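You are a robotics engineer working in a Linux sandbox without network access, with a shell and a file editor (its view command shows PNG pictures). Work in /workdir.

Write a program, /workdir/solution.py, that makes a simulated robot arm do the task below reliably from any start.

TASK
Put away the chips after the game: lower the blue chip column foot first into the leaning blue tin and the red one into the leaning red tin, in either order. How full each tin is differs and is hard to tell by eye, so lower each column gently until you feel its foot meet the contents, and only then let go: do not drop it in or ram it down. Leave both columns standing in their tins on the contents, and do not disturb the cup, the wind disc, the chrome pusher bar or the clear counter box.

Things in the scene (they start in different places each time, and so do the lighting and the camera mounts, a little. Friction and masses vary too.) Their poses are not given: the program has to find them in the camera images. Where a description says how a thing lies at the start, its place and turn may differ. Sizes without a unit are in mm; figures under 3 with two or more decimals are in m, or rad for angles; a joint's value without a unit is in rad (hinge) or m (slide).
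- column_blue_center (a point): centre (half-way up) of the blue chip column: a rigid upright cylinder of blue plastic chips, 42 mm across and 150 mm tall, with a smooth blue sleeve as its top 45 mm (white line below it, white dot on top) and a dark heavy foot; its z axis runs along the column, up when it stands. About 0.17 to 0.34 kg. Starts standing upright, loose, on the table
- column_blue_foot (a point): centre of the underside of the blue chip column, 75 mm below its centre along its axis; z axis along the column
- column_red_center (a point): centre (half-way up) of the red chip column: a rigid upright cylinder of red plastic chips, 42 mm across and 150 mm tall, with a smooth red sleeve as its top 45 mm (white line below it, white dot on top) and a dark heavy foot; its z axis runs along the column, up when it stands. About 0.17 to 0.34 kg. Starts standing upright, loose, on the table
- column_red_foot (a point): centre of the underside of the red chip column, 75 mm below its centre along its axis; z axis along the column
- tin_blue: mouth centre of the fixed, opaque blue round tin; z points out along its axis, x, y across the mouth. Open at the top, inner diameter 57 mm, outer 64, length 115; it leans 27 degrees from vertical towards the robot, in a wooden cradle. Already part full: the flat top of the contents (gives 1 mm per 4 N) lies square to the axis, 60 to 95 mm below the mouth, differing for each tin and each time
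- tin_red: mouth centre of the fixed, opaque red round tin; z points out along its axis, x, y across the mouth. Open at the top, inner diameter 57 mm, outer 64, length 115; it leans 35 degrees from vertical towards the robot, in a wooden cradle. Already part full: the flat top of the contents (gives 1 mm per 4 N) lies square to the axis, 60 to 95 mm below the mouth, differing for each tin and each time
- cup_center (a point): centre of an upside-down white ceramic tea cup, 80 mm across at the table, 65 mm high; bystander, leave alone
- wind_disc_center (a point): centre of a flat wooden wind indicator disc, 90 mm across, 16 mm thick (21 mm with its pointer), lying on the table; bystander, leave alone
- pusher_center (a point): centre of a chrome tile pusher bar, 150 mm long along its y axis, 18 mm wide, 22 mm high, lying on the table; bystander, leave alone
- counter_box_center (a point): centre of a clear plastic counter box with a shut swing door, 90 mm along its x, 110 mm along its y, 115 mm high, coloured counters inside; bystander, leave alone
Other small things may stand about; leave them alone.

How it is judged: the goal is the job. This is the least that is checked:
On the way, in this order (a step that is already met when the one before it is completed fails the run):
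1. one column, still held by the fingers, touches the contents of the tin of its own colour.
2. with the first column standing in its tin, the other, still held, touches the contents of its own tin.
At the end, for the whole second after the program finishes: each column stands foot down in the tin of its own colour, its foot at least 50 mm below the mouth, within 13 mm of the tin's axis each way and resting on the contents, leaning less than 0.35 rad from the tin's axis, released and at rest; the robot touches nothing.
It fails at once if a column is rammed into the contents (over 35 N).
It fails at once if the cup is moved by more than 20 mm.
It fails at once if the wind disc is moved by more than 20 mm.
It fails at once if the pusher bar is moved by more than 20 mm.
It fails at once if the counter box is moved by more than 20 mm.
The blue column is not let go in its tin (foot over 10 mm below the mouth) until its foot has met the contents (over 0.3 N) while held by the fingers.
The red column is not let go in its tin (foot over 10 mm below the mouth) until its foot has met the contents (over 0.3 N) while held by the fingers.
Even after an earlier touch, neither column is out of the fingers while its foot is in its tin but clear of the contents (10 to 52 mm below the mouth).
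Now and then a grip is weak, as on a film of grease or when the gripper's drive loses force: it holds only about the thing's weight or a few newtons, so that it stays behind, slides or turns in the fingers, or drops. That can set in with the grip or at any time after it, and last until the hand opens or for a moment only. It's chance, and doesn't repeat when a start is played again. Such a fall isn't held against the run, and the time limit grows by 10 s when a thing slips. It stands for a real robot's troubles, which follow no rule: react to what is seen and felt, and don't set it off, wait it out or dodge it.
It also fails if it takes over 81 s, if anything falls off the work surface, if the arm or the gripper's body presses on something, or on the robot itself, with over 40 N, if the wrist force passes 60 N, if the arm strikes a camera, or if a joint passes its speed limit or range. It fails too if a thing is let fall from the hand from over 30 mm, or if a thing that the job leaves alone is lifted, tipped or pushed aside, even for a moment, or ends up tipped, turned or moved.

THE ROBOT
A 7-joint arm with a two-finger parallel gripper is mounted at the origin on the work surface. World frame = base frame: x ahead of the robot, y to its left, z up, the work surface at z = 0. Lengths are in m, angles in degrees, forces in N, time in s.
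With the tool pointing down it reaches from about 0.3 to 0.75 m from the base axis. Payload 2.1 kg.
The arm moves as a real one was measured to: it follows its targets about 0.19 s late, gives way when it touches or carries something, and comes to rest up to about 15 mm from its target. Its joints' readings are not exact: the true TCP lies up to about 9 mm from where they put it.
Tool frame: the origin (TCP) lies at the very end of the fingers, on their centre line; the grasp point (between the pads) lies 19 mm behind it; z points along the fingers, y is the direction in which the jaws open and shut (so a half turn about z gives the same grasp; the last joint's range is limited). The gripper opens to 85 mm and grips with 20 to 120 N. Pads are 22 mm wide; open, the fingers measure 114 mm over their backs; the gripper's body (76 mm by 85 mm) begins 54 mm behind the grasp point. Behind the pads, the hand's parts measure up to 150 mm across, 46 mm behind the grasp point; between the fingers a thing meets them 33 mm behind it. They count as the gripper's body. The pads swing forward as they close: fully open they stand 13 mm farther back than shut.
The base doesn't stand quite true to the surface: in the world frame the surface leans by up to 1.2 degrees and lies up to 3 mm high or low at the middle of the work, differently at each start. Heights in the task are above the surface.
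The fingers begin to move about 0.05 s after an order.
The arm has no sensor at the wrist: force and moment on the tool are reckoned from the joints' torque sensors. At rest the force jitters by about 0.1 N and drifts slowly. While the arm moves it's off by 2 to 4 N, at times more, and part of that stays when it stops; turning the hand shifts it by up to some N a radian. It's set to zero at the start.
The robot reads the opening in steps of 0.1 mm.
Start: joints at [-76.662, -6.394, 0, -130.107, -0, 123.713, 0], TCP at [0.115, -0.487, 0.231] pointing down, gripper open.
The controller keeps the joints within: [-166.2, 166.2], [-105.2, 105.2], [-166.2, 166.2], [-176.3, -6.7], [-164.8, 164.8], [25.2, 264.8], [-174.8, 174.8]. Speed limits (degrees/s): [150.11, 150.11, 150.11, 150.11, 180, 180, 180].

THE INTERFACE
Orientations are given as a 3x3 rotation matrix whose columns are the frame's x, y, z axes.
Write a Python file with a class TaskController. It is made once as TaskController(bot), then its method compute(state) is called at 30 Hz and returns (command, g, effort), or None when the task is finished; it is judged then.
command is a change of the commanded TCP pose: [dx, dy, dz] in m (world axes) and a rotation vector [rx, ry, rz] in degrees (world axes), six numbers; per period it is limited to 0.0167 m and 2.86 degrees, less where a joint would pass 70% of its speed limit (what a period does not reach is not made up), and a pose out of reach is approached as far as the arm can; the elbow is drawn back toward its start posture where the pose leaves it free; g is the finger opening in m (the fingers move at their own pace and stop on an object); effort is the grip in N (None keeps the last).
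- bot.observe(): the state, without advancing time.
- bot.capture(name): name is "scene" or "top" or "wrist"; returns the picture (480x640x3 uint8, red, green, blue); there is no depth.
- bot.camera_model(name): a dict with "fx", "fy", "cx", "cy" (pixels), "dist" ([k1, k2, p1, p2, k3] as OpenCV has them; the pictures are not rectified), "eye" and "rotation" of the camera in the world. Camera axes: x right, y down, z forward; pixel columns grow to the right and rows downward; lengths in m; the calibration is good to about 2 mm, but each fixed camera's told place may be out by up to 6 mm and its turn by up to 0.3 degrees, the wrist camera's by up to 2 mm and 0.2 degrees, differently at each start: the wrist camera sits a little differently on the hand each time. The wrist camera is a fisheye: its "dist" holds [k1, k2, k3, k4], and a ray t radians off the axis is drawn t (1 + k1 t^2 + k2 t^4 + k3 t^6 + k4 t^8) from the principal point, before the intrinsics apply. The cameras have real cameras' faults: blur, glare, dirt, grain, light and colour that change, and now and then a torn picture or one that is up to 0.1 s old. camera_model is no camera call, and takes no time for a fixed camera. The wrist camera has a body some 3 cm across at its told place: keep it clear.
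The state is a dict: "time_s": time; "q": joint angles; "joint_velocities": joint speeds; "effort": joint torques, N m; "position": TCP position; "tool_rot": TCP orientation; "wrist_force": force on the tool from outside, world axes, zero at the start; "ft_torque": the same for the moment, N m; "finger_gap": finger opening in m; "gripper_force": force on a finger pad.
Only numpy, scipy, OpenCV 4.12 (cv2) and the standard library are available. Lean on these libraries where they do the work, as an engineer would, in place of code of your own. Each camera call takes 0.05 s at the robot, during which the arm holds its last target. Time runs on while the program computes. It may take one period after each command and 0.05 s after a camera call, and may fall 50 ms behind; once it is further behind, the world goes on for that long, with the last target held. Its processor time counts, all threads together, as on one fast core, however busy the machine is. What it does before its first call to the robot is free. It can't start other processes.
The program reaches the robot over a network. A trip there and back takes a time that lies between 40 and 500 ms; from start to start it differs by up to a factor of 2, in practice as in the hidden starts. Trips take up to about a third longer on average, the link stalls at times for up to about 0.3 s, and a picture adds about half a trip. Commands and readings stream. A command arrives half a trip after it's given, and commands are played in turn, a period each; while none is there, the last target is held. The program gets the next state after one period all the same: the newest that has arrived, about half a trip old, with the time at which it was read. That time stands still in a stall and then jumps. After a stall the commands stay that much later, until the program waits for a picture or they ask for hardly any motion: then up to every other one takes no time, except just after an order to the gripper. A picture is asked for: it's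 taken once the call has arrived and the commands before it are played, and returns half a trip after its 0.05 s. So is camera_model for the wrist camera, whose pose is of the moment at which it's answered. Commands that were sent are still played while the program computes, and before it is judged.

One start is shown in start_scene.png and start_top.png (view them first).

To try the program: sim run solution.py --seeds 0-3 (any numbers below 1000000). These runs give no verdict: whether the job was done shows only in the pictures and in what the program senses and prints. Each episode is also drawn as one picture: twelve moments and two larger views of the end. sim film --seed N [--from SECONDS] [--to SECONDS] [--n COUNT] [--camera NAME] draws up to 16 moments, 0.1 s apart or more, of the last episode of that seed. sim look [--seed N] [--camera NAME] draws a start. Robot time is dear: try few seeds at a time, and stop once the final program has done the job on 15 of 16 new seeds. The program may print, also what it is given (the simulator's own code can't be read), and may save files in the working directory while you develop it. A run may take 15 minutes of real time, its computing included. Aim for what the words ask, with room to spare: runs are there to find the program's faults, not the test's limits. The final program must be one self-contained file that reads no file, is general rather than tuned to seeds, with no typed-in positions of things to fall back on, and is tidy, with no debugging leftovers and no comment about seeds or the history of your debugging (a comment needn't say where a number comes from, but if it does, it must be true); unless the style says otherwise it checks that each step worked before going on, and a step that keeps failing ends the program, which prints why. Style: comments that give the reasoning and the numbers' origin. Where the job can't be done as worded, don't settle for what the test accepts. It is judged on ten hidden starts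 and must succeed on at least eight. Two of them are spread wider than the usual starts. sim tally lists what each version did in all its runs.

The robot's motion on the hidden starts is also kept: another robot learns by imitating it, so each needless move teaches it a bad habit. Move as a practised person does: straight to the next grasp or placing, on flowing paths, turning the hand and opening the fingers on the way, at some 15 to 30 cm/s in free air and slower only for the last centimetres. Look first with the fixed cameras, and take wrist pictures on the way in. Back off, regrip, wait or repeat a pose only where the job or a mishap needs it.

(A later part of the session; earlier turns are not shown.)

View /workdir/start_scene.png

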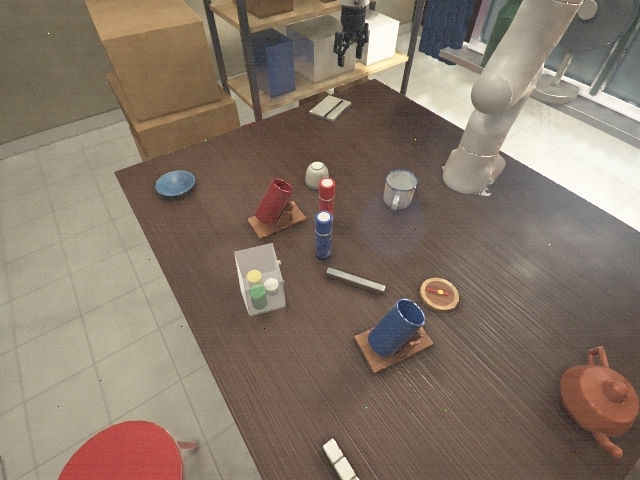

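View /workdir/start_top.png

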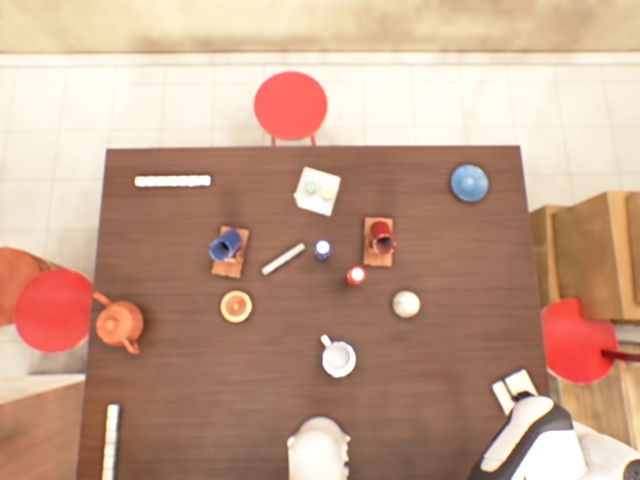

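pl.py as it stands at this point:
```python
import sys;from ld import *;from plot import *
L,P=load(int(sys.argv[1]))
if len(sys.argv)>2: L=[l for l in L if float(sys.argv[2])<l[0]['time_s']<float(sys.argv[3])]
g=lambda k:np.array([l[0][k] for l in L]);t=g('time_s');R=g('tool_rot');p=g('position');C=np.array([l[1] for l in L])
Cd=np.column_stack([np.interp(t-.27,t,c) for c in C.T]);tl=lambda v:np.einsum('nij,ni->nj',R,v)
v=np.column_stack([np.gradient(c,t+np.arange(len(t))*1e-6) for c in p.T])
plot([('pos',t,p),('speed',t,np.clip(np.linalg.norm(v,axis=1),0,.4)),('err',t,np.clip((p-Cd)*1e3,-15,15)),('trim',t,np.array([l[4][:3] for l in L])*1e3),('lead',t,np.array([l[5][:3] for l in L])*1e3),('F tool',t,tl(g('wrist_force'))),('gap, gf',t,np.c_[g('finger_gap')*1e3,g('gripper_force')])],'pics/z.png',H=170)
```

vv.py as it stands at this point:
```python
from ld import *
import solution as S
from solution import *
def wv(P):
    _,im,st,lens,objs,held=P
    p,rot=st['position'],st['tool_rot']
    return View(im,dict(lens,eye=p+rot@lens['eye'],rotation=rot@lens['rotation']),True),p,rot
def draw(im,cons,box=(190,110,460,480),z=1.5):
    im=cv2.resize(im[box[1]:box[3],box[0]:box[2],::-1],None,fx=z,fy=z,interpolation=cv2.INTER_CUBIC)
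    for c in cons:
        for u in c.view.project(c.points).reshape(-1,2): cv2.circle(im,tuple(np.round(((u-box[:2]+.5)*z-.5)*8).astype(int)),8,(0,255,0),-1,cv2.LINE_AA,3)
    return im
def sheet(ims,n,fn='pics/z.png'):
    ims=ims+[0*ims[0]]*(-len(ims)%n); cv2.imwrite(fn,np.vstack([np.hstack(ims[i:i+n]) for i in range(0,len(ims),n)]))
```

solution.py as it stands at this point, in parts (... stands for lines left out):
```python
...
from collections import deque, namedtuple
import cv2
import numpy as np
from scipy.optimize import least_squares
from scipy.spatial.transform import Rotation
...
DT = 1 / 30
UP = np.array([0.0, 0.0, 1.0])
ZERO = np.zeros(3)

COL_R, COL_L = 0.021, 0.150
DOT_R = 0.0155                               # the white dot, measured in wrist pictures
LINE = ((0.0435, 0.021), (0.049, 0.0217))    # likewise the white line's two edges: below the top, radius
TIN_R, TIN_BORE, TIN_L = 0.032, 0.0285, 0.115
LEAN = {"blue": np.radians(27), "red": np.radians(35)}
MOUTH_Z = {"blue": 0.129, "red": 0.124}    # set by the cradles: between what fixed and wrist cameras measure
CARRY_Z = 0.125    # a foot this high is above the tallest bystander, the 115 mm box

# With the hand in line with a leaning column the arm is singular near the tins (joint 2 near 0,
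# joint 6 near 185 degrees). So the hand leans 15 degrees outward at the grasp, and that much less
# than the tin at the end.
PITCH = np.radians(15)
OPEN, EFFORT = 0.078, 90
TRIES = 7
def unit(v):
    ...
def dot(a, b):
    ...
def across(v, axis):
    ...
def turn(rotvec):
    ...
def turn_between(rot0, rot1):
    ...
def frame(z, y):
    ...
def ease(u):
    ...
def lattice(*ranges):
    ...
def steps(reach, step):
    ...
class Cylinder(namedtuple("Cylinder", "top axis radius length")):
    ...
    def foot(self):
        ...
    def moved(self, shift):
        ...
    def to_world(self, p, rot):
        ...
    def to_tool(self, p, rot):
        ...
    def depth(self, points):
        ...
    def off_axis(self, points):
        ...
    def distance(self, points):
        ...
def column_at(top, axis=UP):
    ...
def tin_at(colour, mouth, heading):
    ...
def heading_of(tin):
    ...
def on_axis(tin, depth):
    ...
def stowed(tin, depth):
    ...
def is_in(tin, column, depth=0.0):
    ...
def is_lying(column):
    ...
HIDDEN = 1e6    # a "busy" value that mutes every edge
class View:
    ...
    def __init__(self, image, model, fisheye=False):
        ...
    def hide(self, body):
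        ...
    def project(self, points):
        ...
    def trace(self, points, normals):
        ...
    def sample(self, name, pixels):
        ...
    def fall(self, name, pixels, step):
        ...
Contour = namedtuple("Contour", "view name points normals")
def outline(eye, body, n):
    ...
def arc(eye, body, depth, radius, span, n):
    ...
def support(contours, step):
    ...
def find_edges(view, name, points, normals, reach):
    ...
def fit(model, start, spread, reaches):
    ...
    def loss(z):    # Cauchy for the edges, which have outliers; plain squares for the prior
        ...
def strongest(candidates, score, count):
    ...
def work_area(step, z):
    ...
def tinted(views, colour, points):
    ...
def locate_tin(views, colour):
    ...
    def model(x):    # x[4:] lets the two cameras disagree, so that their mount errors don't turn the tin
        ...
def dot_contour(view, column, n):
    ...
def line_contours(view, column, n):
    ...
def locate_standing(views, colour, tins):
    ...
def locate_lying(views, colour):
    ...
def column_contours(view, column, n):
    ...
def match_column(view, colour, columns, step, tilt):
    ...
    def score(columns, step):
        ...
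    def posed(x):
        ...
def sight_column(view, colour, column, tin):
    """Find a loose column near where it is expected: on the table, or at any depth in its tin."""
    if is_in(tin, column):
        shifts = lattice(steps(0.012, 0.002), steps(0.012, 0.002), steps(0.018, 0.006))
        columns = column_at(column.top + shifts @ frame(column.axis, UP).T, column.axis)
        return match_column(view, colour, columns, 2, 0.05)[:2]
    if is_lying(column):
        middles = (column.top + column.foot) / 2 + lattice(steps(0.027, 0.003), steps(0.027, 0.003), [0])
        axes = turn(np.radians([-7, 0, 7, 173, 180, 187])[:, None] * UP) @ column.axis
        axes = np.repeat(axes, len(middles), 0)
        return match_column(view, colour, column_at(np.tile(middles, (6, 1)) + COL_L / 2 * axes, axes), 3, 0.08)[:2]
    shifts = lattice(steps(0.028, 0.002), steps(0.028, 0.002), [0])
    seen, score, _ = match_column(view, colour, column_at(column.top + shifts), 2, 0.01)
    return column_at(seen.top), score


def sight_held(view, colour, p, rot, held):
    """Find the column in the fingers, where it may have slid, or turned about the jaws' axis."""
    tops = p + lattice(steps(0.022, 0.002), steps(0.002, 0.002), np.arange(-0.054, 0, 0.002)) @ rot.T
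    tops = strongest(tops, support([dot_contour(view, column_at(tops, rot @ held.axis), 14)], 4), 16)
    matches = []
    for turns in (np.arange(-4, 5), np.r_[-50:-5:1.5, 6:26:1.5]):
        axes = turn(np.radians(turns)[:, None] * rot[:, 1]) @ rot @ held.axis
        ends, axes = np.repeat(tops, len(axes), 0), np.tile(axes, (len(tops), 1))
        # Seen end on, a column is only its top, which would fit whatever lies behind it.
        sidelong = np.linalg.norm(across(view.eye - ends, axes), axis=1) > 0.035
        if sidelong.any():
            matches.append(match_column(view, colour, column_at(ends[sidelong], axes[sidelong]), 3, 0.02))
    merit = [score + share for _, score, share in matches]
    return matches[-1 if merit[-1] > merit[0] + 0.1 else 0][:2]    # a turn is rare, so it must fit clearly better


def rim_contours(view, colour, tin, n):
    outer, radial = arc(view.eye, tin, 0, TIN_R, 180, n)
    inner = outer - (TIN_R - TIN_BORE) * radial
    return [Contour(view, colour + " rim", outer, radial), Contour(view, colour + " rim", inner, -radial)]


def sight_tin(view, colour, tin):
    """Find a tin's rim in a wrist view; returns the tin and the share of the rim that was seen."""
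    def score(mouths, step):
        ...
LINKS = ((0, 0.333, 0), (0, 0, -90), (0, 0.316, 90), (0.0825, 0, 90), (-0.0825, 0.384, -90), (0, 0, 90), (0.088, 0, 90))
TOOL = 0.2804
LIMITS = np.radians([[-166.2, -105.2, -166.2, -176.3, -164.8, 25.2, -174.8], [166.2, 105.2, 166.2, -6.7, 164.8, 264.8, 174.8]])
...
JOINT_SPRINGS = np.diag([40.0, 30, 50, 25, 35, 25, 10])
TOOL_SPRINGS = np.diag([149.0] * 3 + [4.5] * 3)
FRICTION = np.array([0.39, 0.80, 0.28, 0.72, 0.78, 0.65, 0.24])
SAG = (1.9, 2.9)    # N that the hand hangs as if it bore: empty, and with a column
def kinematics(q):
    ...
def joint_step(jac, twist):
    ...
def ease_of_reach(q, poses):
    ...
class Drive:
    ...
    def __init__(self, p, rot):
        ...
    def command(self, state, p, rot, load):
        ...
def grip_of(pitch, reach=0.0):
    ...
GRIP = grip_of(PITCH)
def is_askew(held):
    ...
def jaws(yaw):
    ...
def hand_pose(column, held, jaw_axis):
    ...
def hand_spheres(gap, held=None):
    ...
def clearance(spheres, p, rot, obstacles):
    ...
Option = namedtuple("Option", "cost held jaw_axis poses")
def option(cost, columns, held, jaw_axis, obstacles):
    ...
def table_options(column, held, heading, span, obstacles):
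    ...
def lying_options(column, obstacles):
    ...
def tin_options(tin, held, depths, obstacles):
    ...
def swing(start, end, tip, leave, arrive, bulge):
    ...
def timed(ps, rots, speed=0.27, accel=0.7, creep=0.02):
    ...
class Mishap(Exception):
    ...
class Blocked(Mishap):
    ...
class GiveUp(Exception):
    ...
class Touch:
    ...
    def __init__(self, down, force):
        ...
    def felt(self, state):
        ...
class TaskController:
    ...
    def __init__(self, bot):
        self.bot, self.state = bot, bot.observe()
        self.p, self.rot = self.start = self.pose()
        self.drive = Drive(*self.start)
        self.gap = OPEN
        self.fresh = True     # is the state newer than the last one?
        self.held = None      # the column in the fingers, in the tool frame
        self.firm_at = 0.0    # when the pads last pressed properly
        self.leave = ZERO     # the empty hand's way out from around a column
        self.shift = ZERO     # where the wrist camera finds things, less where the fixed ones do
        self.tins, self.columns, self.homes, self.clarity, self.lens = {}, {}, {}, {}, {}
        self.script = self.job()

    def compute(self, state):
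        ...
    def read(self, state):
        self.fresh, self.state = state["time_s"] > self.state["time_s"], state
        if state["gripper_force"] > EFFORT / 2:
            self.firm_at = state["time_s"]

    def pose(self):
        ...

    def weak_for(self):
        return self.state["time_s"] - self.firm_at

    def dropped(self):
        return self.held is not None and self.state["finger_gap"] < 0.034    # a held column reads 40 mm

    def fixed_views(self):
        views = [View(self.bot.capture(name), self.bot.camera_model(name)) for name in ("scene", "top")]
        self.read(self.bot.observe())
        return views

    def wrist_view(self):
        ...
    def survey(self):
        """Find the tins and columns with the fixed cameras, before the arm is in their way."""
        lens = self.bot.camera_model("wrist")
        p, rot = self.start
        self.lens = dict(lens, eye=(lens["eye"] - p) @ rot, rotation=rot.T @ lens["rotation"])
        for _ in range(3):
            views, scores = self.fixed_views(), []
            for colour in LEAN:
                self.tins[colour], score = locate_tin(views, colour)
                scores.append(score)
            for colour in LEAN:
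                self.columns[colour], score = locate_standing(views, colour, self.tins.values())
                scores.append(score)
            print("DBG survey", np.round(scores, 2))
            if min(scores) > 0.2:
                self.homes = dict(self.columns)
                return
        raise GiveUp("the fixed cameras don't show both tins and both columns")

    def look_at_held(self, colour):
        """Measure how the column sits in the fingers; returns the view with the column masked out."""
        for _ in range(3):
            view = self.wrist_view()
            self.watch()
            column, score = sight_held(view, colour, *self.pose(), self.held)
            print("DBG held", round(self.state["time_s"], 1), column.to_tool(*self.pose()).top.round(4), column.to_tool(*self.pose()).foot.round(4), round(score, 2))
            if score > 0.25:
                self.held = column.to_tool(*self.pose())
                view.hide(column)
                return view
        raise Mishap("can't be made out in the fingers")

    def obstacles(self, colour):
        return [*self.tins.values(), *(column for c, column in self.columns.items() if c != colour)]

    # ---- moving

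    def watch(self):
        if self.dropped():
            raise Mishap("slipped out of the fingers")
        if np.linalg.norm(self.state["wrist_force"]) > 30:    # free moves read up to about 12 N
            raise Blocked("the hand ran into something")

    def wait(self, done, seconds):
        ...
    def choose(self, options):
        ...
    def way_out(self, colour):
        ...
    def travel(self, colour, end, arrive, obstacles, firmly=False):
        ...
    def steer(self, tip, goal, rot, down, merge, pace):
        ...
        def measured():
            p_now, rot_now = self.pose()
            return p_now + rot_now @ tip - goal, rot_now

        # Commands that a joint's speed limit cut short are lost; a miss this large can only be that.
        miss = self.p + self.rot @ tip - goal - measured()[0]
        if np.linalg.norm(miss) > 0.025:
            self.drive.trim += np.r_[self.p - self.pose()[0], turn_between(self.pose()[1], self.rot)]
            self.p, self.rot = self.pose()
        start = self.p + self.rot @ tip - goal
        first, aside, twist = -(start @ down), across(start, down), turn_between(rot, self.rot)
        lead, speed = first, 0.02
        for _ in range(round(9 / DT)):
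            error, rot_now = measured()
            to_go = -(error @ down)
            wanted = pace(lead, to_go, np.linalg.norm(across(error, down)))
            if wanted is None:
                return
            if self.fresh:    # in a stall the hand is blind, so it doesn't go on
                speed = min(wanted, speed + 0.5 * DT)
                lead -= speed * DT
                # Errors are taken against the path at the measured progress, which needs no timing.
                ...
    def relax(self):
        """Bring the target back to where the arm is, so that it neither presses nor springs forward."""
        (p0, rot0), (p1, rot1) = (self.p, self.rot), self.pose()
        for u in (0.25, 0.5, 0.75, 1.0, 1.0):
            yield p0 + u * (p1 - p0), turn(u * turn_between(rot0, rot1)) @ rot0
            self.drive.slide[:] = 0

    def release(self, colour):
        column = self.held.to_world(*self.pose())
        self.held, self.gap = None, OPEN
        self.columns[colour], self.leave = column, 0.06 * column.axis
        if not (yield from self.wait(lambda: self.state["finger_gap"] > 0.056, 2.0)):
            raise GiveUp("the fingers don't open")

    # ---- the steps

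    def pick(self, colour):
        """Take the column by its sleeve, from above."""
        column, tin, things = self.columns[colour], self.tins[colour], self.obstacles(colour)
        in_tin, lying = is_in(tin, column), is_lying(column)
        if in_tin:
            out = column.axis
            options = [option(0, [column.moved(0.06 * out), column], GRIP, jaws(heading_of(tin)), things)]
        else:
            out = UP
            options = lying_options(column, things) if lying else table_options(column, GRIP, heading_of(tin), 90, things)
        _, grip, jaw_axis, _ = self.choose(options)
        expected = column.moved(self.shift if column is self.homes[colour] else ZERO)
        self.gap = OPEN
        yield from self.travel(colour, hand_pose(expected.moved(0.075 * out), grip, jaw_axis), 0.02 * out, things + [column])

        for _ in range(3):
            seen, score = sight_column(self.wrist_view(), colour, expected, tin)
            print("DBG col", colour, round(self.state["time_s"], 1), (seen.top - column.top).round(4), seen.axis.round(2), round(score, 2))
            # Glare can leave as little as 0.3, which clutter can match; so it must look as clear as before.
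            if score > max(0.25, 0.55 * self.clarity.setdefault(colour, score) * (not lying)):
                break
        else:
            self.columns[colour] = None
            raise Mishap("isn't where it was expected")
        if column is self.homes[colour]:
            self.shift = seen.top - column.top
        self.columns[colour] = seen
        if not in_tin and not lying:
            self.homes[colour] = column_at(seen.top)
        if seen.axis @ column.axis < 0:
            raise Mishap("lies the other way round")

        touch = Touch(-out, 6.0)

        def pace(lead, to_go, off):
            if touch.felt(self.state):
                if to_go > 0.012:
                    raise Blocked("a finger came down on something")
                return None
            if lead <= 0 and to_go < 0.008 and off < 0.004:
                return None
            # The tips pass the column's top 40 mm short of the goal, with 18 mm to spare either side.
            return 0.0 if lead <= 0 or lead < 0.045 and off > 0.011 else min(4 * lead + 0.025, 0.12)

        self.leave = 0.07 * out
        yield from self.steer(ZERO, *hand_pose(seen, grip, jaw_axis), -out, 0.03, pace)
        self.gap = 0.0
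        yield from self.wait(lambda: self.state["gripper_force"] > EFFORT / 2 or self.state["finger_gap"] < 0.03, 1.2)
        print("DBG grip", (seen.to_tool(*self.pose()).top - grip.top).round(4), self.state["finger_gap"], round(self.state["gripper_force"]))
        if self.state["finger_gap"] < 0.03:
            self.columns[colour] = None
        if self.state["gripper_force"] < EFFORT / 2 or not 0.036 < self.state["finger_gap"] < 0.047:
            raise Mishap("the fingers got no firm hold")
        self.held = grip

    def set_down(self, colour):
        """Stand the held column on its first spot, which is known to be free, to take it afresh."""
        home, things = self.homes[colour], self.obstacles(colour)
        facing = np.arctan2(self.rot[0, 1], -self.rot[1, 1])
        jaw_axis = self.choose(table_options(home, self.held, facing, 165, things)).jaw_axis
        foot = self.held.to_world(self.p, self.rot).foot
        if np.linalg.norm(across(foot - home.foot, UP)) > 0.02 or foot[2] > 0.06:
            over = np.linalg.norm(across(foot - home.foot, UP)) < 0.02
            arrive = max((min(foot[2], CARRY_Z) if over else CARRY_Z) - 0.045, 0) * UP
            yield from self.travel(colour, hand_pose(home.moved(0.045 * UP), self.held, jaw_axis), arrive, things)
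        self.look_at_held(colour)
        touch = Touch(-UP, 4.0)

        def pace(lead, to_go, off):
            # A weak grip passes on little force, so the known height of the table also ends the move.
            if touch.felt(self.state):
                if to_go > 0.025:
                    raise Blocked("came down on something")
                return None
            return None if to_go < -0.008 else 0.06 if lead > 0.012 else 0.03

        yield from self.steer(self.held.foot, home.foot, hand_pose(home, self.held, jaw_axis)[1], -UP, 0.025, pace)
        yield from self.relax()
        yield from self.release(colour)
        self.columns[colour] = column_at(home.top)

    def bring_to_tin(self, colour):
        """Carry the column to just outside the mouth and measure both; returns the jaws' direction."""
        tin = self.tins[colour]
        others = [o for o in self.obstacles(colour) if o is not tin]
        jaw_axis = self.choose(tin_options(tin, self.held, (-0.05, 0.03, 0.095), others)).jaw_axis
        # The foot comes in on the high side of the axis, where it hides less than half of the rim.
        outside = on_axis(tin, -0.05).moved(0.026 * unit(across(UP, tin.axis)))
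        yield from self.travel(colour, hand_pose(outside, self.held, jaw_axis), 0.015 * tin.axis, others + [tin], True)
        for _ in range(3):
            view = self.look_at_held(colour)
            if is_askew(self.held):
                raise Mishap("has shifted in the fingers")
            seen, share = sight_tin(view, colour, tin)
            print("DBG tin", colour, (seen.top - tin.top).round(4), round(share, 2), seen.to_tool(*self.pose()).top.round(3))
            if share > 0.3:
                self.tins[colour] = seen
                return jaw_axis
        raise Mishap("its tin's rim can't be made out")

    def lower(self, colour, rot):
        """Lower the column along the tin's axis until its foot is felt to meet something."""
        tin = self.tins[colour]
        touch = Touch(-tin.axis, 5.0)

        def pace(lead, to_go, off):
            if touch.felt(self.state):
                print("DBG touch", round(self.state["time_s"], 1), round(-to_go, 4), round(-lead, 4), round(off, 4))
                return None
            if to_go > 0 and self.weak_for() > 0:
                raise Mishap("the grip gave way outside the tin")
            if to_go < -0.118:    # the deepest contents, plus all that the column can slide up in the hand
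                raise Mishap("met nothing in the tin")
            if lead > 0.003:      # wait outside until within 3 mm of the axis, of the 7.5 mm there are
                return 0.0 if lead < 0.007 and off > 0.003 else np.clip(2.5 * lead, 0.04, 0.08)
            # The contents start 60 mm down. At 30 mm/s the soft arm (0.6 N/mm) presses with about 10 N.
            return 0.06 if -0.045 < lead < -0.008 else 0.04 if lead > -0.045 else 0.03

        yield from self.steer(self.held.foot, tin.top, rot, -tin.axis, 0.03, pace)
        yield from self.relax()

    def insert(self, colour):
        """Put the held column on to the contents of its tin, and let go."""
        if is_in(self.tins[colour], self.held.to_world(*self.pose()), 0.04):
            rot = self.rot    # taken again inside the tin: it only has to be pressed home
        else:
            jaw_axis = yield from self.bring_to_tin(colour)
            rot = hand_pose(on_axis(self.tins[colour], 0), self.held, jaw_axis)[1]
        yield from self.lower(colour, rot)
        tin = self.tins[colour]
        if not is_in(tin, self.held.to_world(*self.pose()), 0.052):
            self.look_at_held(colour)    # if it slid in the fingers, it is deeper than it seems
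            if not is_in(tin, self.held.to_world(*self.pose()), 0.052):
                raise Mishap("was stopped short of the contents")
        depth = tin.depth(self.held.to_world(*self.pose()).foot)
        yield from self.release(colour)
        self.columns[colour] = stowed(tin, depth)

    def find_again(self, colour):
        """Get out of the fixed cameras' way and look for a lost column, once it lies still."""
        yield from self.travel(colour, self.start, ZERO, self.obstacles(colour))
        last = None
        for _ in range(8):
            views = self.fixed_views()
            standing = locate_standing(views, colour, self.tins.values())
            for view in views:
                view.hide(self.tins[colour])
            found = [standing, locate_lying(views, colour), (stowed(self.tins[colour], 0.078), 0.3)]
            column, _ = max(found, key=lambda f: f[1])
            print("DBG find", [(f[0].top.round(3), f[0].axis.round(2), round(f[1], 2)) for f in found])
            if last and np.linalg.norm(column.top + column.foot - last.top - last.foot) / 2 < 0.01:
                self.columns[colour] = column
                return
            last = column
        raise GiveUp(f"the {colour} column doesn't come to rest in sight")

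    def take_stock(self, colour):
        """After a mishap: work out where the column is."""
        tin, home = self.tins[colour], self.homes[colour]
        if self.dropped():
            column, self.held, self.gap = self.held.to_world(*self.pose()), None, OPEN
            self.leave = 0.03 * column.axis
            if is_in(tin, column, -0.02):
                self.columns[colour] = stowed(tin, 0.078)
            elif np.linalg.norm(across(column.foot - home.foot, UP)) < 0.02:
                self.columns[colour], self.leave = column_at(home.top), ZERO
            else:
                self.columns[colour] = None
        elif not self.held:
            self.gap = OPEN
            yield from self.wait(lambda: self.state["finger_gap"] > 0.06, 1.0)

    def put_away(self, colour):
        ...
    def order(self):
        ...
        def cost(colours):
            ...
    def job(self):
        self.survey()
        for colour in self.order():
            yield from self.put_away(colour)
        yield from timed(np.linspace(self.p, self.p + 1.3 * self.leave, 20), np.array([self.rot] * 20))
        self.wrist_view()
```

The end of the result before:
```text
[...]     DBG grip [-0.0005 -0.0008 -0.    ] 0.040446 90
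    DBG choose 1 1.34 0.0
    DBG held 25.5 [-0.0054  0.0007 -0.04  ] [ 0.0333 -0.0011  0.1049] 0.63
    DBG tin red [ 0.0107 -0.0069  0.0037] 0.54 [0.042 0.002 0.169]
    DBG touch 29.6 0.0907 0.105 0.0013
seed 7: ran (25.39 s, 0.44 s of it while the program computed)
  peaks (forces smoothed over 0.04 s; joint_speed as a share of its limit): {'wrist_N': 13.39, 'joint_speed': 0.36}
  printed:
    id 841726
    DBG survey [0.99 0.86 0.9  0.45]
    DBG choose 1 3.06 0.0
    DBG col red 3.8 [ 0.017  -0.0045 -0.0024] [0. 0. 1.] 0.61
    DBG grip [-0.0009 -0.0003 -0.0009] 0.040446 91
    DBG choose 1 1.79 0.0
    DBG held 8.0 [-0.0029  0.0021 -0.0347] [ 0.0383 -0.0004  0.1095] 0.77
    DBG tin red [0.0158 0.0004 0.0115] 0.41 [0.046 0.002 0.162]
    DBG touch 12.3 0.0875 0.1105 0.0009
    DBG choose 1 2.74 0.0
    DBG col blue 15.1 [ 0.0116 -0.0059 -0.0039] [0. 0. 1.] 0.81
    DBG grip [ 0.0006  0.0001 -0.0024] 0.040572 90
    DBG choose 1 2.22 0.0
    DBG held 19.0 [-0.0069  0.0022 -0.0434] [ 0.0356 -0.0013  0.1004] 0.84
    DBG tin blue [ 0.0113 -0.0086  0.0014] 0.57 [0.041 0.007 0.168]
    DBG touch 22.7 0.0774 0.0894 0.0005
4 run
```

```bash
cd /workdir; python3 pl.py 7; ls -t pics | head -5; cat > z.py <<'E'
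from vv import *
import solution as S
f=open('d/r_%s.pkl'%ids()[7],'rb')
E
grep drawn runs.log | tail -4
```

View /workdir/pics/z.png

```text
z.png
film_52_7.png
film_52_6.png
film_52_5.png
film_52_4.png
seed 4 drawn, picture: /workdir/pics/film_52_4.png
seed 5 drawn, picture: /workdir/pics/film_52_5.png
seed 6 drawn, picture: /workdir/pics/film_52_6.png
seed 7 drawn, picture: /workdir/pics/film_52_7.png
```

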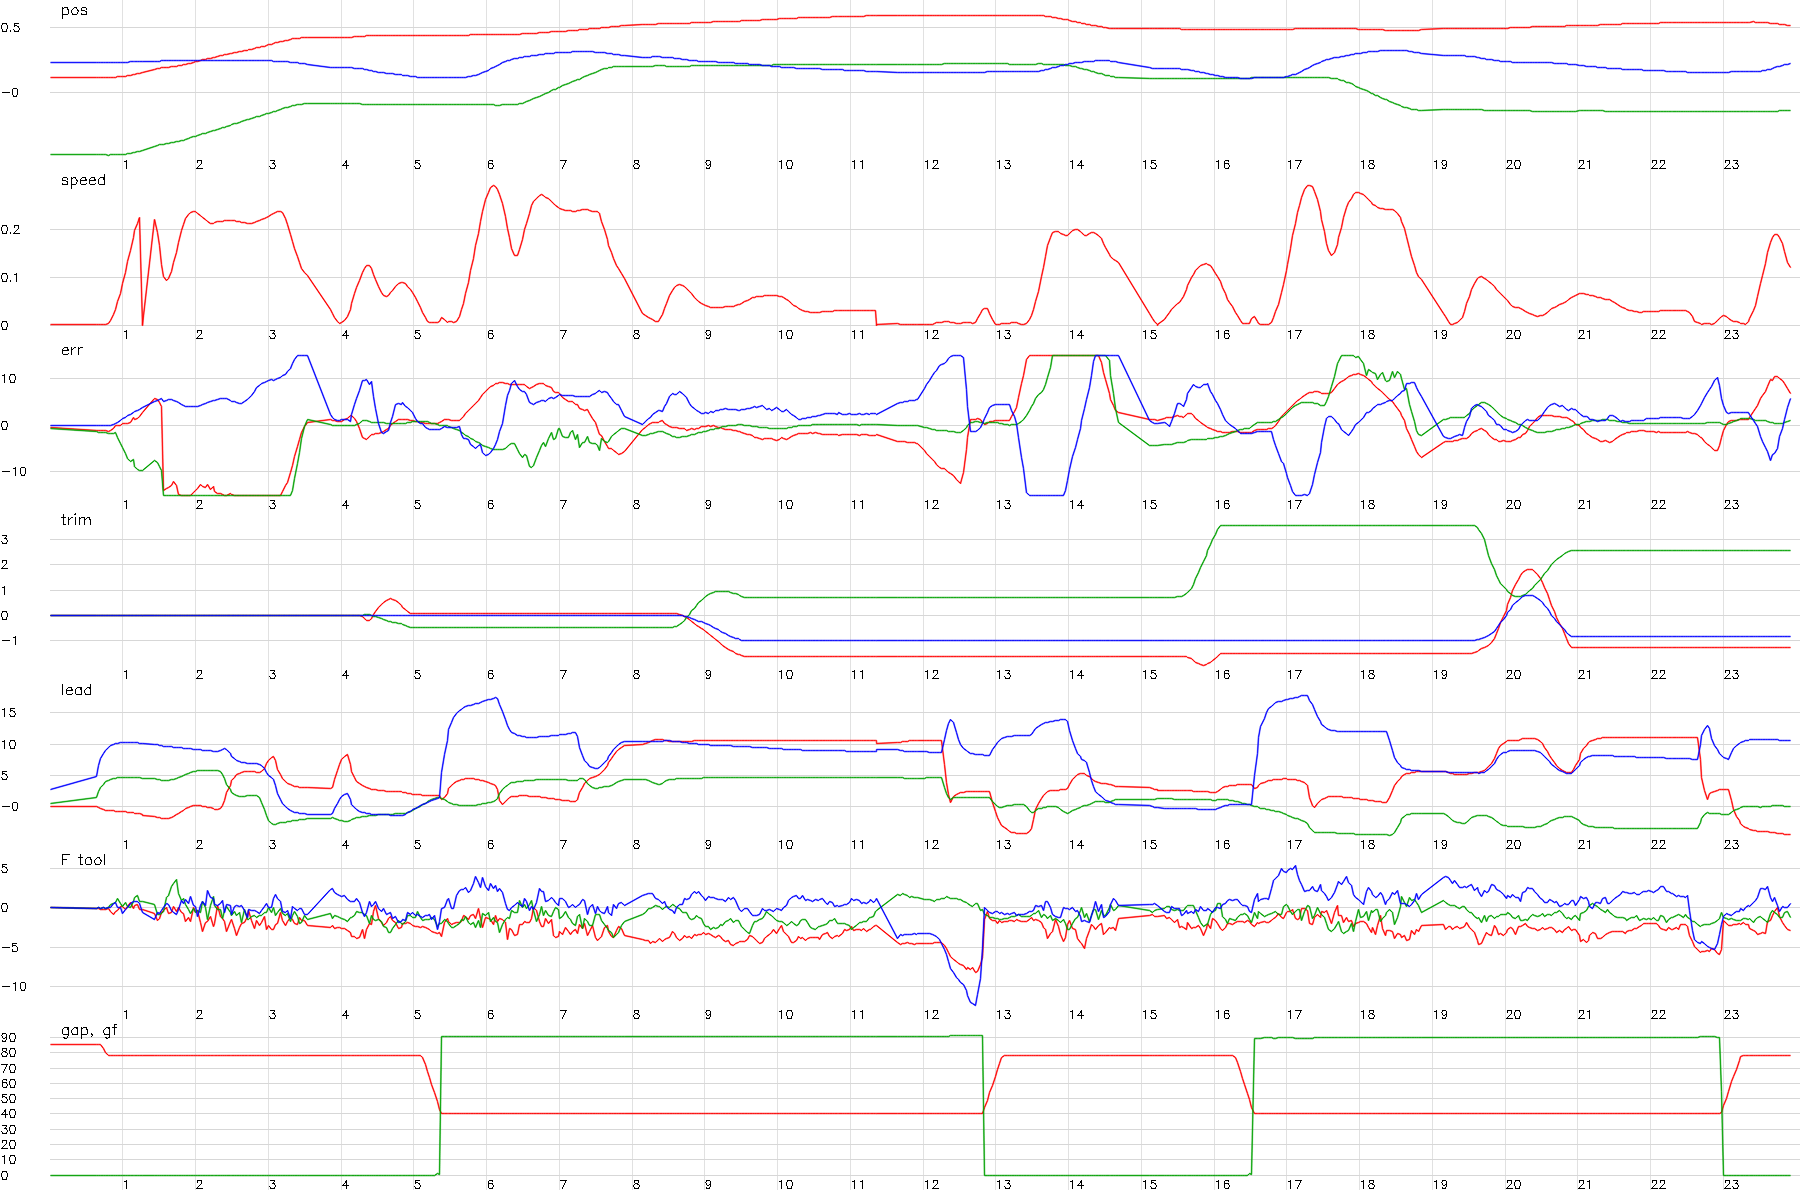

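View /workdir/pics/film_52_6.png

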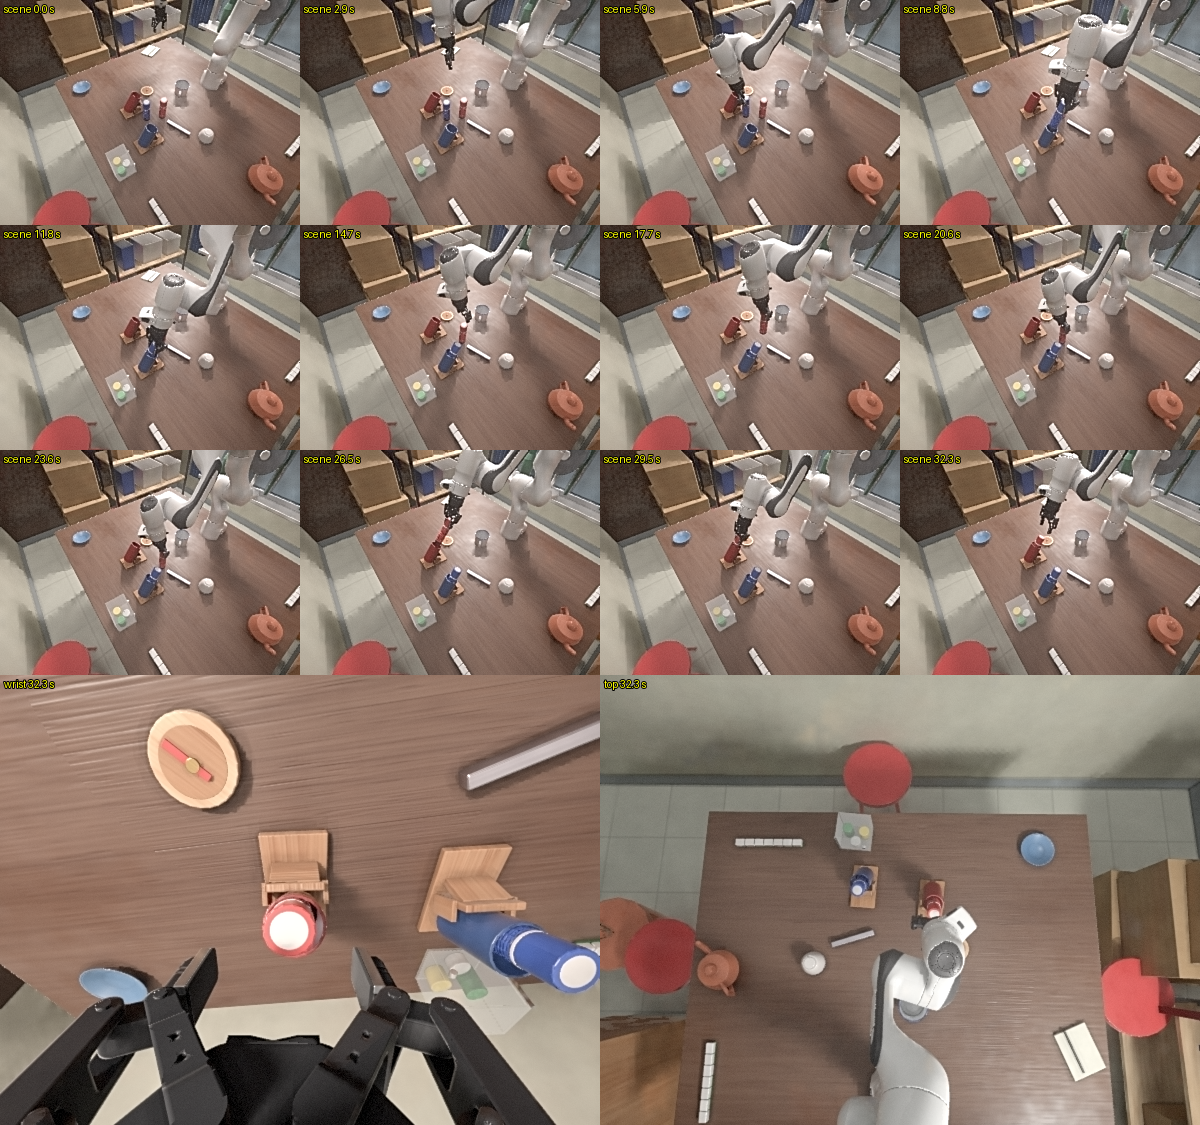

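```bash
cd /workdir; cat > ed.py <<'E'
exec(open('edl.py').read())
between("    matches = []\n","\n\ndef rim_con",'''    matches = []
    # A turn is rare, so the larger it is, the more clearly it has to fit better than none.
    for turns, handicap in (([0], 0), (np.arange(-5, 6), 0.03), (np.r_[-50:-6:1.5, 7:26:1.5], 0.1)):
        axes = turn(np.radians(turns)[:, None] * rot[:, 1]) @ rot @ held.axis
        ends, axes = np.repeat(tops, len(axes), 0), np.tile(axes, (len(tops), 1))
        # Seen end on, a column is only its top, which would fit whatever lies behind it.
        sidelong = np.linalg.norm(across(view.eye - ends, axes), axis=1) > 0.033
        if sidelong.any():
            column, score, share = match_column(view, colour, column_at(ends[sidelong], axes[sidelong]), 3, 0.02)
            matches.append((score + share - handicap, column, score))
    return max(matches, key=lambda m: m[0])[1:]
''')
rep("steps(0.028, 0.002), steps(0.028, 0.002)","steps(0.032, 0.002), steps(0.032, 0.002)")
rep('''        tin = self.tins[colour]
        others = [o for o in self.obstacles(colour) if o is not tin]
''','''        others = [o for o in self.obstacles(colour) if o is not self.tins[colour]]
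        tin = self.expected(self.tins[colour])
''')
rep("expected = column.moved(self.shift if column is self.homes[colour] else ZERO)","expected = self.expected(column)")
rep('''        if column is self.homes[colour]:
            self.shift = seen.top - column.top
''','''        if self.is_rough(column) and not lying:
            self.shift = across(seen.top - column.top, UP)
''')
rep('''    def obstacles(self, colour):''','''    def is_rough(self, thing):
        return any(thing is other for other in self.rough)

    def expected(self, thing):
        """Where the wrist camera should find a thing that only the fixed cameras have seen so far."""
        return thing.moved(self.shift) if self.is_rough(thing) else thing

    def obstacles(self, colour):''')
rep("                self.homes = dict(self.columns)\n","                self.rough = [*self.tins.values(), *self.columns.values()]\n")
rep("        self.shift = ZERO ","        self.rough = []       # places that come from the fixed cameras\n        self.shift = ZERO ")
rep("                self.columns[colour] = column\n                return","                self.columns[colour] = column\n                if column is not in_tin:\n                    self.rough.append(column)\n                return")
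rep("            found = [standing, locate_lying(views, colour), (stowed(self.tins[colour], 0.078), 0.3)]","            found = [standing, locate_lying(views, colour), (in_tin, 0.3)]")
rep("        last = None\n","        last, in_tin = None, stowed(self.tins[colour], MID_DEPTH)\n")
rep("stowed(tin, 0.078)","stowed(tin, MID_DEPTH)")
rep("CARRY_Z = 0.125 ","MID_DEPTH = 0.078    # the contents lie 60 to 95 mm below the mouth\nCARRY_Z = 0.125 ")
rep("        tin, home = self.tins[colour], self.homes[colour]\n        if self.dropped():\n","        if self.dropped():\n            tin, home = self.tins[colour], self.homes[colour]\n")
rep('''        if not in_tin and not lying:
            self.homes[colour] = column_at(seen.top)
''','''        if not in_tin and not lying:
            self.homes[colour] = seen
''')
rep('''        self.columns[colour] = seen
''','''        self.columns[colour] = seen
''')
rep("                self.rough = [*self","                self.homes = dict(self.columns)\n                self.rough = [*self")
rep('''            out = column.axis
            options = [option(0, [column.moved(0.06 * out), column], GRIP, jaws(heading_of(tin)), things)]''','''            out = column.axis    # it has tipped some 7 degrees beyond the tin's lean; the pitch makes up for that
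            options = [option(0, [column], grip_of(PITCH + np.radians(7)), jaws(heading_of(tin)), things)]''')
rep('''            if self.fresh:    # in a stall the hand is blind, so it doesn't go on
                speed = min(wanted, speed + 0.5 * DT)
                lead -= speed * DT
''','''            if self.stale < 4 or lead > 0:    # past the goal the hand goes by feel, so not while the link stalls
                speed = min(wanted, speed + 0.5 * DT)
                lead -= speed * DT
            if not self.stale:
''')
rep('''        self.fresh, self.state = state["time_s"] > self.state["time_s"], state
''','''        self.stale = 0 if state["time_s"] > self.state["time_s"] else self.stale + 1
        self.state = state
''')
rep("        self.fresh = True     # is the state newer than the last one?","        self.stale = 0        # periods since the last new state")
rep('''self.state["finger_gap"] > 0.056, 2.0''','''self.state["finger_gap"] > 0.046, 2.0''')
between("    def insert(self","    def find_again",'''    def insert(self, colour):
        """Put the held column on to the contents of its tin, and let go."""
        if self.holds_in_tin(colour, 0.045):    # taken again in the tin: it only has to be felt home
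            yield from self.lower(colour, self.rot)
        else:
            jaw_axis = yield from self.bring_to_tin(colour)
            yield from self.lower(colour, hand_pose(on_axis(self.tins[colour], 0), self.held, jaw_axis)[1])
        # The contents are at least 60 mm down, and the depth is known to some 5 mm.
        if not self.holds_in_tin(colour, 0.052):
            self.look_at_held(colour)    # if it slid in the fingers, it is deeper than it seems
            if not self.holds_in_tin(colour, 0.052):
                raise Mishap("was stopped short of the contents")
        depth = self.tins[colour].depth(self.held.to_world(*self.pose()).foot)
        yield from self.release()
        self.columns[colour] = stowed(self.tins[colour], depth)

''')
rep('''    def fixed_views(self):''','''    def holds_in_tin(self, colour, depth):
        return is_in(self.tins[colour], self.held.to_world(*self.pose()), depth)

    def fixed_views(self):''')
rep('''    def release(self, colour):
        column = self.held.to_world(*self.pose())
        self.held, self.gap = None, OPEN
        self.columns[colour], self.leave = column, 0.06 * column.axis
''','''    def release(self):
        self.leave = 0.06 * self.rot @ self.held.axis
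        self.held, self.gap = None, OPEN
''')
rep("self.release(colour)","self.release()")
rep('''        self.wrist_view()
''' if False else "np.array([self.rot] * 20))\n        self.wrist_view()\n",'''np.array([self.rot] * 20))
        _, score = sight_column(self.wrist_view(), colour, self.columns[colour], self.tins[colour])
        print("DBG final", round(score, 2))
        if score < 0.2:
            raise GiveUp(f"the {colour} column was let go on the contents, but can't be seen in its tin")
        print("Both columns were let go on the contents of their tins.")
''')
save()
E
python3 ed.py; cat > inj.py <<'E'

_B2=TaskController
class TaskController(_B2):
    MODES={}
    def compute(s,st):
        if not hasattr(s,'_n'): s._n=0; s._on=False; s._done=False; s._mode=s.MODES.get(s._id,s.DEF)
        mode,g,dur,fake=s._mode
        if s._on and fake and st['finger_gap']>.036 and st['finger_gap']<.044: st=dict(st,gripper_force=90.)
        r=super().compute(st)
        if r is None: return r
        if s.held is not None and not s._done and not s._on:
            f=s.held.to_world(*s.pose()).foot; t=min(s.tins.values(),key=lambda t:t.distance(f)); h=min(np.linalg.norm((f-c.foot)[:2]) for c in s.homes.values())
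            if mode=='lift' or mode=='carry' and h>.03 or mode=='near' and t.distance(f)<.08 and h>.03 or mode=='tin' and is_in(t,s.held.to_world(*s.pose()),.02): s._on=True; print('INJECT',s._mode,st['time_s'])
        if s._on:
            s._n+=1
            if s._n>dur or s.gap>.05: s._on=False; s._done=True
            else: return r[0],g,r[2]
        return r
E
cat > gi.sh <<'E'
(cat solution.py devwrap.py inj.py; echo "TaskController.DEF=$2") > x.py; sim run x.py --seeds $1 | tee -a runs.log | grep -v -e peaks_ -e printed -e ' id ' | sed 's/(forces smoothed.*limit)//'
E
sh gi.sh 2 "('lift',.046,9,0)"; sh gi.sh 3 "('tin',.046,9,0)";  sh gi.sh 8-9 "('carry',.046,9,0)"; sh gi.sh 10 "('near',.0418,6,1)"
```

```text
seed 2: ran (26.72 s, 0.52 s of it while the program computed)
  peaks : {'wrist_N': 8.07, 'joint_speed': 0.35}
    DBG survey [0.99 0.87 0.9  0.7 ]
    DBG choose 1 2.82 0.0
    DBG col blue 3.6 [ 0.0065 -0.0137 -0.0077] [0. 0. 1.] 0.89
    DBG grip [ 0.     -0.0008 -0.0001] 0.040446 90
    DBG choose 1 2.87 0.0
    INJECT ('lift', 0.046, 9, 0) 4.9583
    5.3 s, blue column: the grip has gone weak.
    DBG held 5.4 [-0.0048 -0.0004 -0.0276] [ 0.0341 -0.0044  0.1172] 0.87
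    DBG choose 1 2.92 0.0
    DBG held 5.6 [-0.0015 -0.0014  0.0039] [ 0.0363 -0.006   0.149 ] 0.77
    5.9 s, blue column: slipped out of the fingers.
    DBG choose 1 2.93 0.0
    DBG col blue 7.1 [-0.0013  0.0001 -0.0025] [0. 0. 1.] 0.77
    DBG grip [ 0.0001 -0.0011 -0.0005] 0.040572 90
    DBG choose 1 2.95 0.0
    DBG held 11.0 [-0.005   0.0014 -0.0414] [ 0.0351 -0.0009  0.1031] 0.76
    DBG tin blue [0.0073 0.0043 0.0007] 0.52 [ 0.036 -0.005  0.166]
    DBG touch 14.3 0.0675 0.0839 0.0022
    DBG choose 1 2.76 0.0
    DBG col red 16.6 [ 0.011  -0.0065 -0.0039] [0. 0. 1.] 0.74
    DBG grip [ 0.0009  0.0002 -0.0011] 0.040698 74
    DBG choose 1 1.78 0.0
    DBG held 20.6 [-0.003   0.0012 -0.036 ] [ 0.037  -0.0018  0.1086] 0.78
    DBG tin red [-0.0003 -0.0109 -0.0005] 0.49 [0.036 0.014 0.168]
    DBG touch 24.0 0.0719 0.0841 0.0008
    DBG final 0.72
    Both columns were let go on the contents of their tins.
seed 2 drawn, picture: /workdir/pics/film_53_2.png
1 run
seed 3: ran (27.02 s, 0.55 s of it while the program computed)
  peaks : {'wrist_N': 30.24, 'joint_speed': 0.53}
    DBG survey [1.   0.91 0.95 0.59]
    DBG choose 1 2.26 0.0
    DBG col blue 4.0 [ 0.0064 -0.006  -0.0055] [0. 0. 1.] 0.85
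    DBG grip [-0.0008 -0.0017 -0.0006] 0.040446 90
    DBG choose 1 2.47 0.0
    DBG held 7.9 [-0.0075  0.0012 -0.0382] [ 0.0359 -0.002   0.1054] 0.89
    DBG tin blue [-0.0014 -0.0035 -0.0015] 0.72 [ 0.025 -0.002  0.171]
    INJECT ('tin', 0.046, 9, 0) 9.6583
    10.2 s, blue column: slipped out of the fingers.
    DBG choose 1 2.6 0.0
    DBG col blue 11.5 [ 0.0124  0.0011 -0.0104] [-0.52 -0.01  0.85] 0.45
    DBG col blue 11.6 [-0.0145  0.0025  0.0112] [-0.52 -0.02  0.85] 0.5
    DBG grip [-0.0005 -0.0005 -0.0002] 0.034146 87
    13.1 s, blue column: the fingers got no firm hold.
    DBG choose 1 2.76 0.0
    DBG col blue 14.7 [-0.0091  0.0008  0.0128] [-0.52 -0.    0.85] 0.56
    DBG grip [-0.0009 -0.0017  0.0001] 0.024822 0
    16.0 s, blue column: the fingers got no firm hold.
    DBG find [(array([ 0.295, -0.022,  0.15 ]), array([0., 0., 1.]), np.float32(0.38)), (array([0.458, 0.013, 0.021]), array([-0., -1., -0.]), np.float32(0.42)), (array([ 0.502, -0.217,  0.184]), array([-0.54, -0.01,  0.84]), 0.3)]
    DBG find [(array([ 0.293, -0.022,  0.15 ]), array([0., 0., 1.]), np.float32(0.37)), (array([ 0.799, -0.016,  0.021]), array([0.17, 0.98, 0.  ]), np.float32(0.39)), (array([ 0.502, -0.217,  0.184]), array([-0.54, -0.01,  0.84]), 0.3)]
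    DBG find [(array([ 0.294, -0.022,  0.15 ]), array([0., 0., 1.]), np.float32(0.38)), (array([ 0.794, -0.017,  0.021]), array([0., 1., 0.]), np.float32(0.39)), (array([ 0.502, -0.217,  0.184]), array([-0.54, -0.01,  0.84]), 0.3)]
    DBG choose 4 0.69 0.3
    24.6 s, blue column: the hand ran into something.
    DBG choose 4 0.46 0.3
    DBG col blue 25.6 [ 0.02   -0.1274  0.0012] [-0.09 -0.99  0.04] 0.32
    25.6 s, blue column: lies the other way round.
    DBG choose 4 -0.53 0.8
    Stopping: a column or tin is out of the arm's reach.
seed 3 drawn, picture: /workdir/pics/film_54_3.png
1 run
seed 8: ran (25.07 s, 0.67 s of it while the program computed)
  peaks : {'wrist_N': 22.72, 'joint_speed': 0.65}
    DBG survey [1.   0.86 0.88 0.45]
    DBG choose 1 2.91 0.0
    DBG col red 3.9 [ 0.0064 -0.0115 -0.0013] [0. 0. 1.] 0.55
    DBG grip [-0.0004  0.0001 -0.001 ] 0.040446 91
    DBG choose 1 2.36 0.0
    INJECT ('carry', 0.046, 9, 0) 6.5417
    6.8 s, red column: the grip has gone weak.
    DBG held 7.0 [ 0.0199  0.0033 -0.0428] [0.0561 0.0035 0.1027] 0.17
    DBG held 7.2 [ 0.0233 -0.0021 -0.0195] [ 0.0623 -0.0004  0.1254] 0.31
    DBG choose 1 3.05 0.0
    7.5 s, red column: slipped out of the fingers.
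    DBG find [(array([ 0.67 , -0.265,  0.15 ]), array([0., 0., 1.]), np.float32(0.36)), (array([ 0.452, -0.321,  0.021]), array([-0.34, -0.94, -0.  ]), np.float32(0.72)), (array([ 0.55 , -0.275,  0.173]), array([-0.65, -0.07,  0.76]), 0.3)]
    DBG find [(array([ 0.549, -0.103,  0.15 ]), array([0., 0., 1.]), np.float32(0.3)), (array([ 0.452, -0.321,  0.021]), array([-0.34, -0.94, -0.  ]), np.float32(0.72)), (array([ 0.55 , -0.275,  0.173]), array([-0.65, -0.07,  0.76]), 0.3)]
    DBG choose 1 2.97 0.0
    DBG col red 13.7 [-0.0183 -0.001  -0.0062] [-0.34 -0.94 -0.02] 0.48
    14.9 s, red column: a finger came down on something.
    DBG choose 1 3.0 0.0
    DBG col red 16.4 [ 0.0478  0.1317 -0.0004] [ 0.34  0.94 -0.03] 0.5
    16.4 s, red column: lies the other way round.
    DBG choose 2 1.62 2.84
    DBG col red 18.4 [-0.0407 -0.1361  0.0047] [-0.33 -0.94 -0.02] 0.39
    18.4 s, red column: lies the other way round.
    DBG choose 1 2.64 0.0
    DBG col red 20.4 [-0.0045  0.0073 -0.0041] [-0.34 -0.94 -0.02] 0.5
    21.3 s, red column: a finger came down on something.
    DBG choose 1 3.0 0.0
    DBG col red 22.7 [-0.0016 -0.0016 -0.0026] [-0.34 -0.94 -0.02] 0.49
    23.5 s, red column: a finger came down on something.
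    Stopping: the red column is not in its tin after 7 tries.
seed 9: ran (11.53 s, 1.28 s of it while the program computed)
  peaks : {'wrist_N': 5.74, 'joint_speed': 0.25}
    DBG survey [0.89 0.69 0.66 0.49]
    DBG choose 1 2.85 0.79
    DBG col blue 3.9 [ 0.0051 -0.01    0.    ] [0. 0. 1.] 0.6
    DBG grip [ 0.0005 -0.0009  0.0002] 0.040446 91
    DBG choose 1 2.37 0.0
    INJECT ('carry', 0.046, 9, 0) 6.7167
    7.0 s, blue column: the grip has gone weak.
    DBG held 7.1 [ 0.0196 -0.0011 -0.0071] [ 0.048  -0.0007  0.1402] 0.2
    DBG held 7.3 [ 0.0028 -0.0016 -0.0526] [ 0.0337 -0.0026  0.0942] 0.13
    DBG held 7.5 [ 0.0126 -0.004  -0.0117] [ 0.0499 -0.0026  0.1335] 0.16
    7.5 s, blue column: can't be made out in the fingers.
    DBG held 7.7 [ 0.013  -0.0043 -0.0113] [ 0.049  -0.0027  0.1343] 0.15
    DBG held 7.9 [-0.0158 -0.0019 -0.0194] [ 0.0017 -0.0035  0.1296] 0.24
    DBG held 8.0 [ 0.0138 -0.0045 -0.0107] [ 0.0479 -0.0026  0.1353] 0.18
    8.0 s, blue column: can't be made out in the fingers.
    DBG held 8.2 [ 0.0148 -0.0045 -0.0096] [ 0.0477 -0.0029  0.1367] 0.2
    DBG held 8.4 [ 0.0127 -0.0044 -0.0115] [ 0.0492 -0.0027  0.1339] 0.15
    DBG held 8.6 [ 0.0125 -0.0043 -0.0119] [ 0.0489 -0.0026  0.1336] 0.15
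    8.6 s, blue column: can't be made out in the fingers.
    DBG held 8.7 [ 0.0138 -0.0041 -0.0102] [ 0.0501 -0.0036  0.1354] 0.18
    DBG held 8.9 [-0.0077  0.0019 -0.0126] [0.0313 0.0009 0.1322] 0.14
    DBG held 9.1 [ 0.0129 -0.0043 -0.0115] [ 0.0493 -0.0031  0.134 ] 0.15
    9.1 s, blue column: can't be made out in the fingers.
    DBG held 9.2 [ 0.0129 -0.0046 -0.0114] [ 0.0494 -0.0029  0.134 ] 0.15
    DBG held 9.4 [ 0.0118 -0.0045 -0.013 ] [ 0.0483 -0.0022  0.1325] 0.18
    DBG held 9.6 [-0.0087  0.0022 -0.0144] [0.0307 0.0008 0.1303] 0.13
    9.6 s, blue column: can't be made out in the fingers.
    DBG held 9.8 [-0.0224  0.0003 -0.0479] [0.016  0.0003 0.0971] 0.11
    DBG held 10.0 [-0.0078  0.0003 -0.0136] [ 0.0302 -0.0004  0.1315] 0.16
    DBG held 10.2 [ 0.0113 -0.0042 -0.0131] [ 0.048  -0.0026  0.1323] 0.13
    10.2 s, blue column: can't be made out in the fingers.
    Stopping: the blue column is not in its tin after 7 tries.
seed 8 drawn, picture: /workdir/pics/film_56_8.png
seed 9 drawn, picture: /workdir/pics/film_56_9.png
2 run
seed 10: ran (24.73 s, 0.39 s of it while the program computed)
  peaks : {'wrist_N': 6.23, 'joint_speed': 0.26}
    DBG survey [1.   0.99 0.73 0.74]
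    DBG choose 1 3.13 0.0
    DBG col blue 3.4 [ 0.009  -0.0139 -0.0019] [0. 0. 1.] 0.83
    DBG grip [-0.      0.0013 -0.0011] 0.040446 90
    DBG choose 1 2.81 0.0
    DBG held 8.1 [-0.0031  0.0027 -0.0369] [0.0342 0.0013 0.1084] 0.76
    DBG tin blue [0.0061 0.0043 0.0033] 0.42 [ 0.034 -0.006  0.164]
    INJECT ('near', 0.0418, 6, 1) 7.6917
    8.4 s, blue column: the grip gave way outside the tin.
    DBG choose 1 2.69 0.0
    DBG held 9.3 [-0.0029  0.0027 -0.0369] [0.0334 0.0012 0.1087] 0.83
    DBG tin blue [-0.0022  0.0015  0.    ] 0.4 [0.018 0.    0.173]
    DBG touch 12.2 0.0626 0.0762 0.0023
    DBG choose 1 2.84 0.0
    DBG col red 14.7 [ 0.0177 -0.0028 -0.0042] [0. 0. 1.] 0.85
    DBG grip [ 0.0007  0.0009 -0.0007] 0.040446 90
    DBG choose 1 2.14 0.0
    DBG held 19.0 [-0.0048  0.0026 -0.0404] [0.0341 0.0002 0.1044] 0.84
    DBG tin red [-0.0062 -0.0065 -0.0017] 0.7 [0.022 0.009 0.166]
    DBG touch 22.1 0.0623 0.0754 0.0007
    DBG final 0.45
    Both columns were let go on the contents of their tins.
seed 10 drawn, picture: /workdir/pics/film_57_10.png
1 run
```

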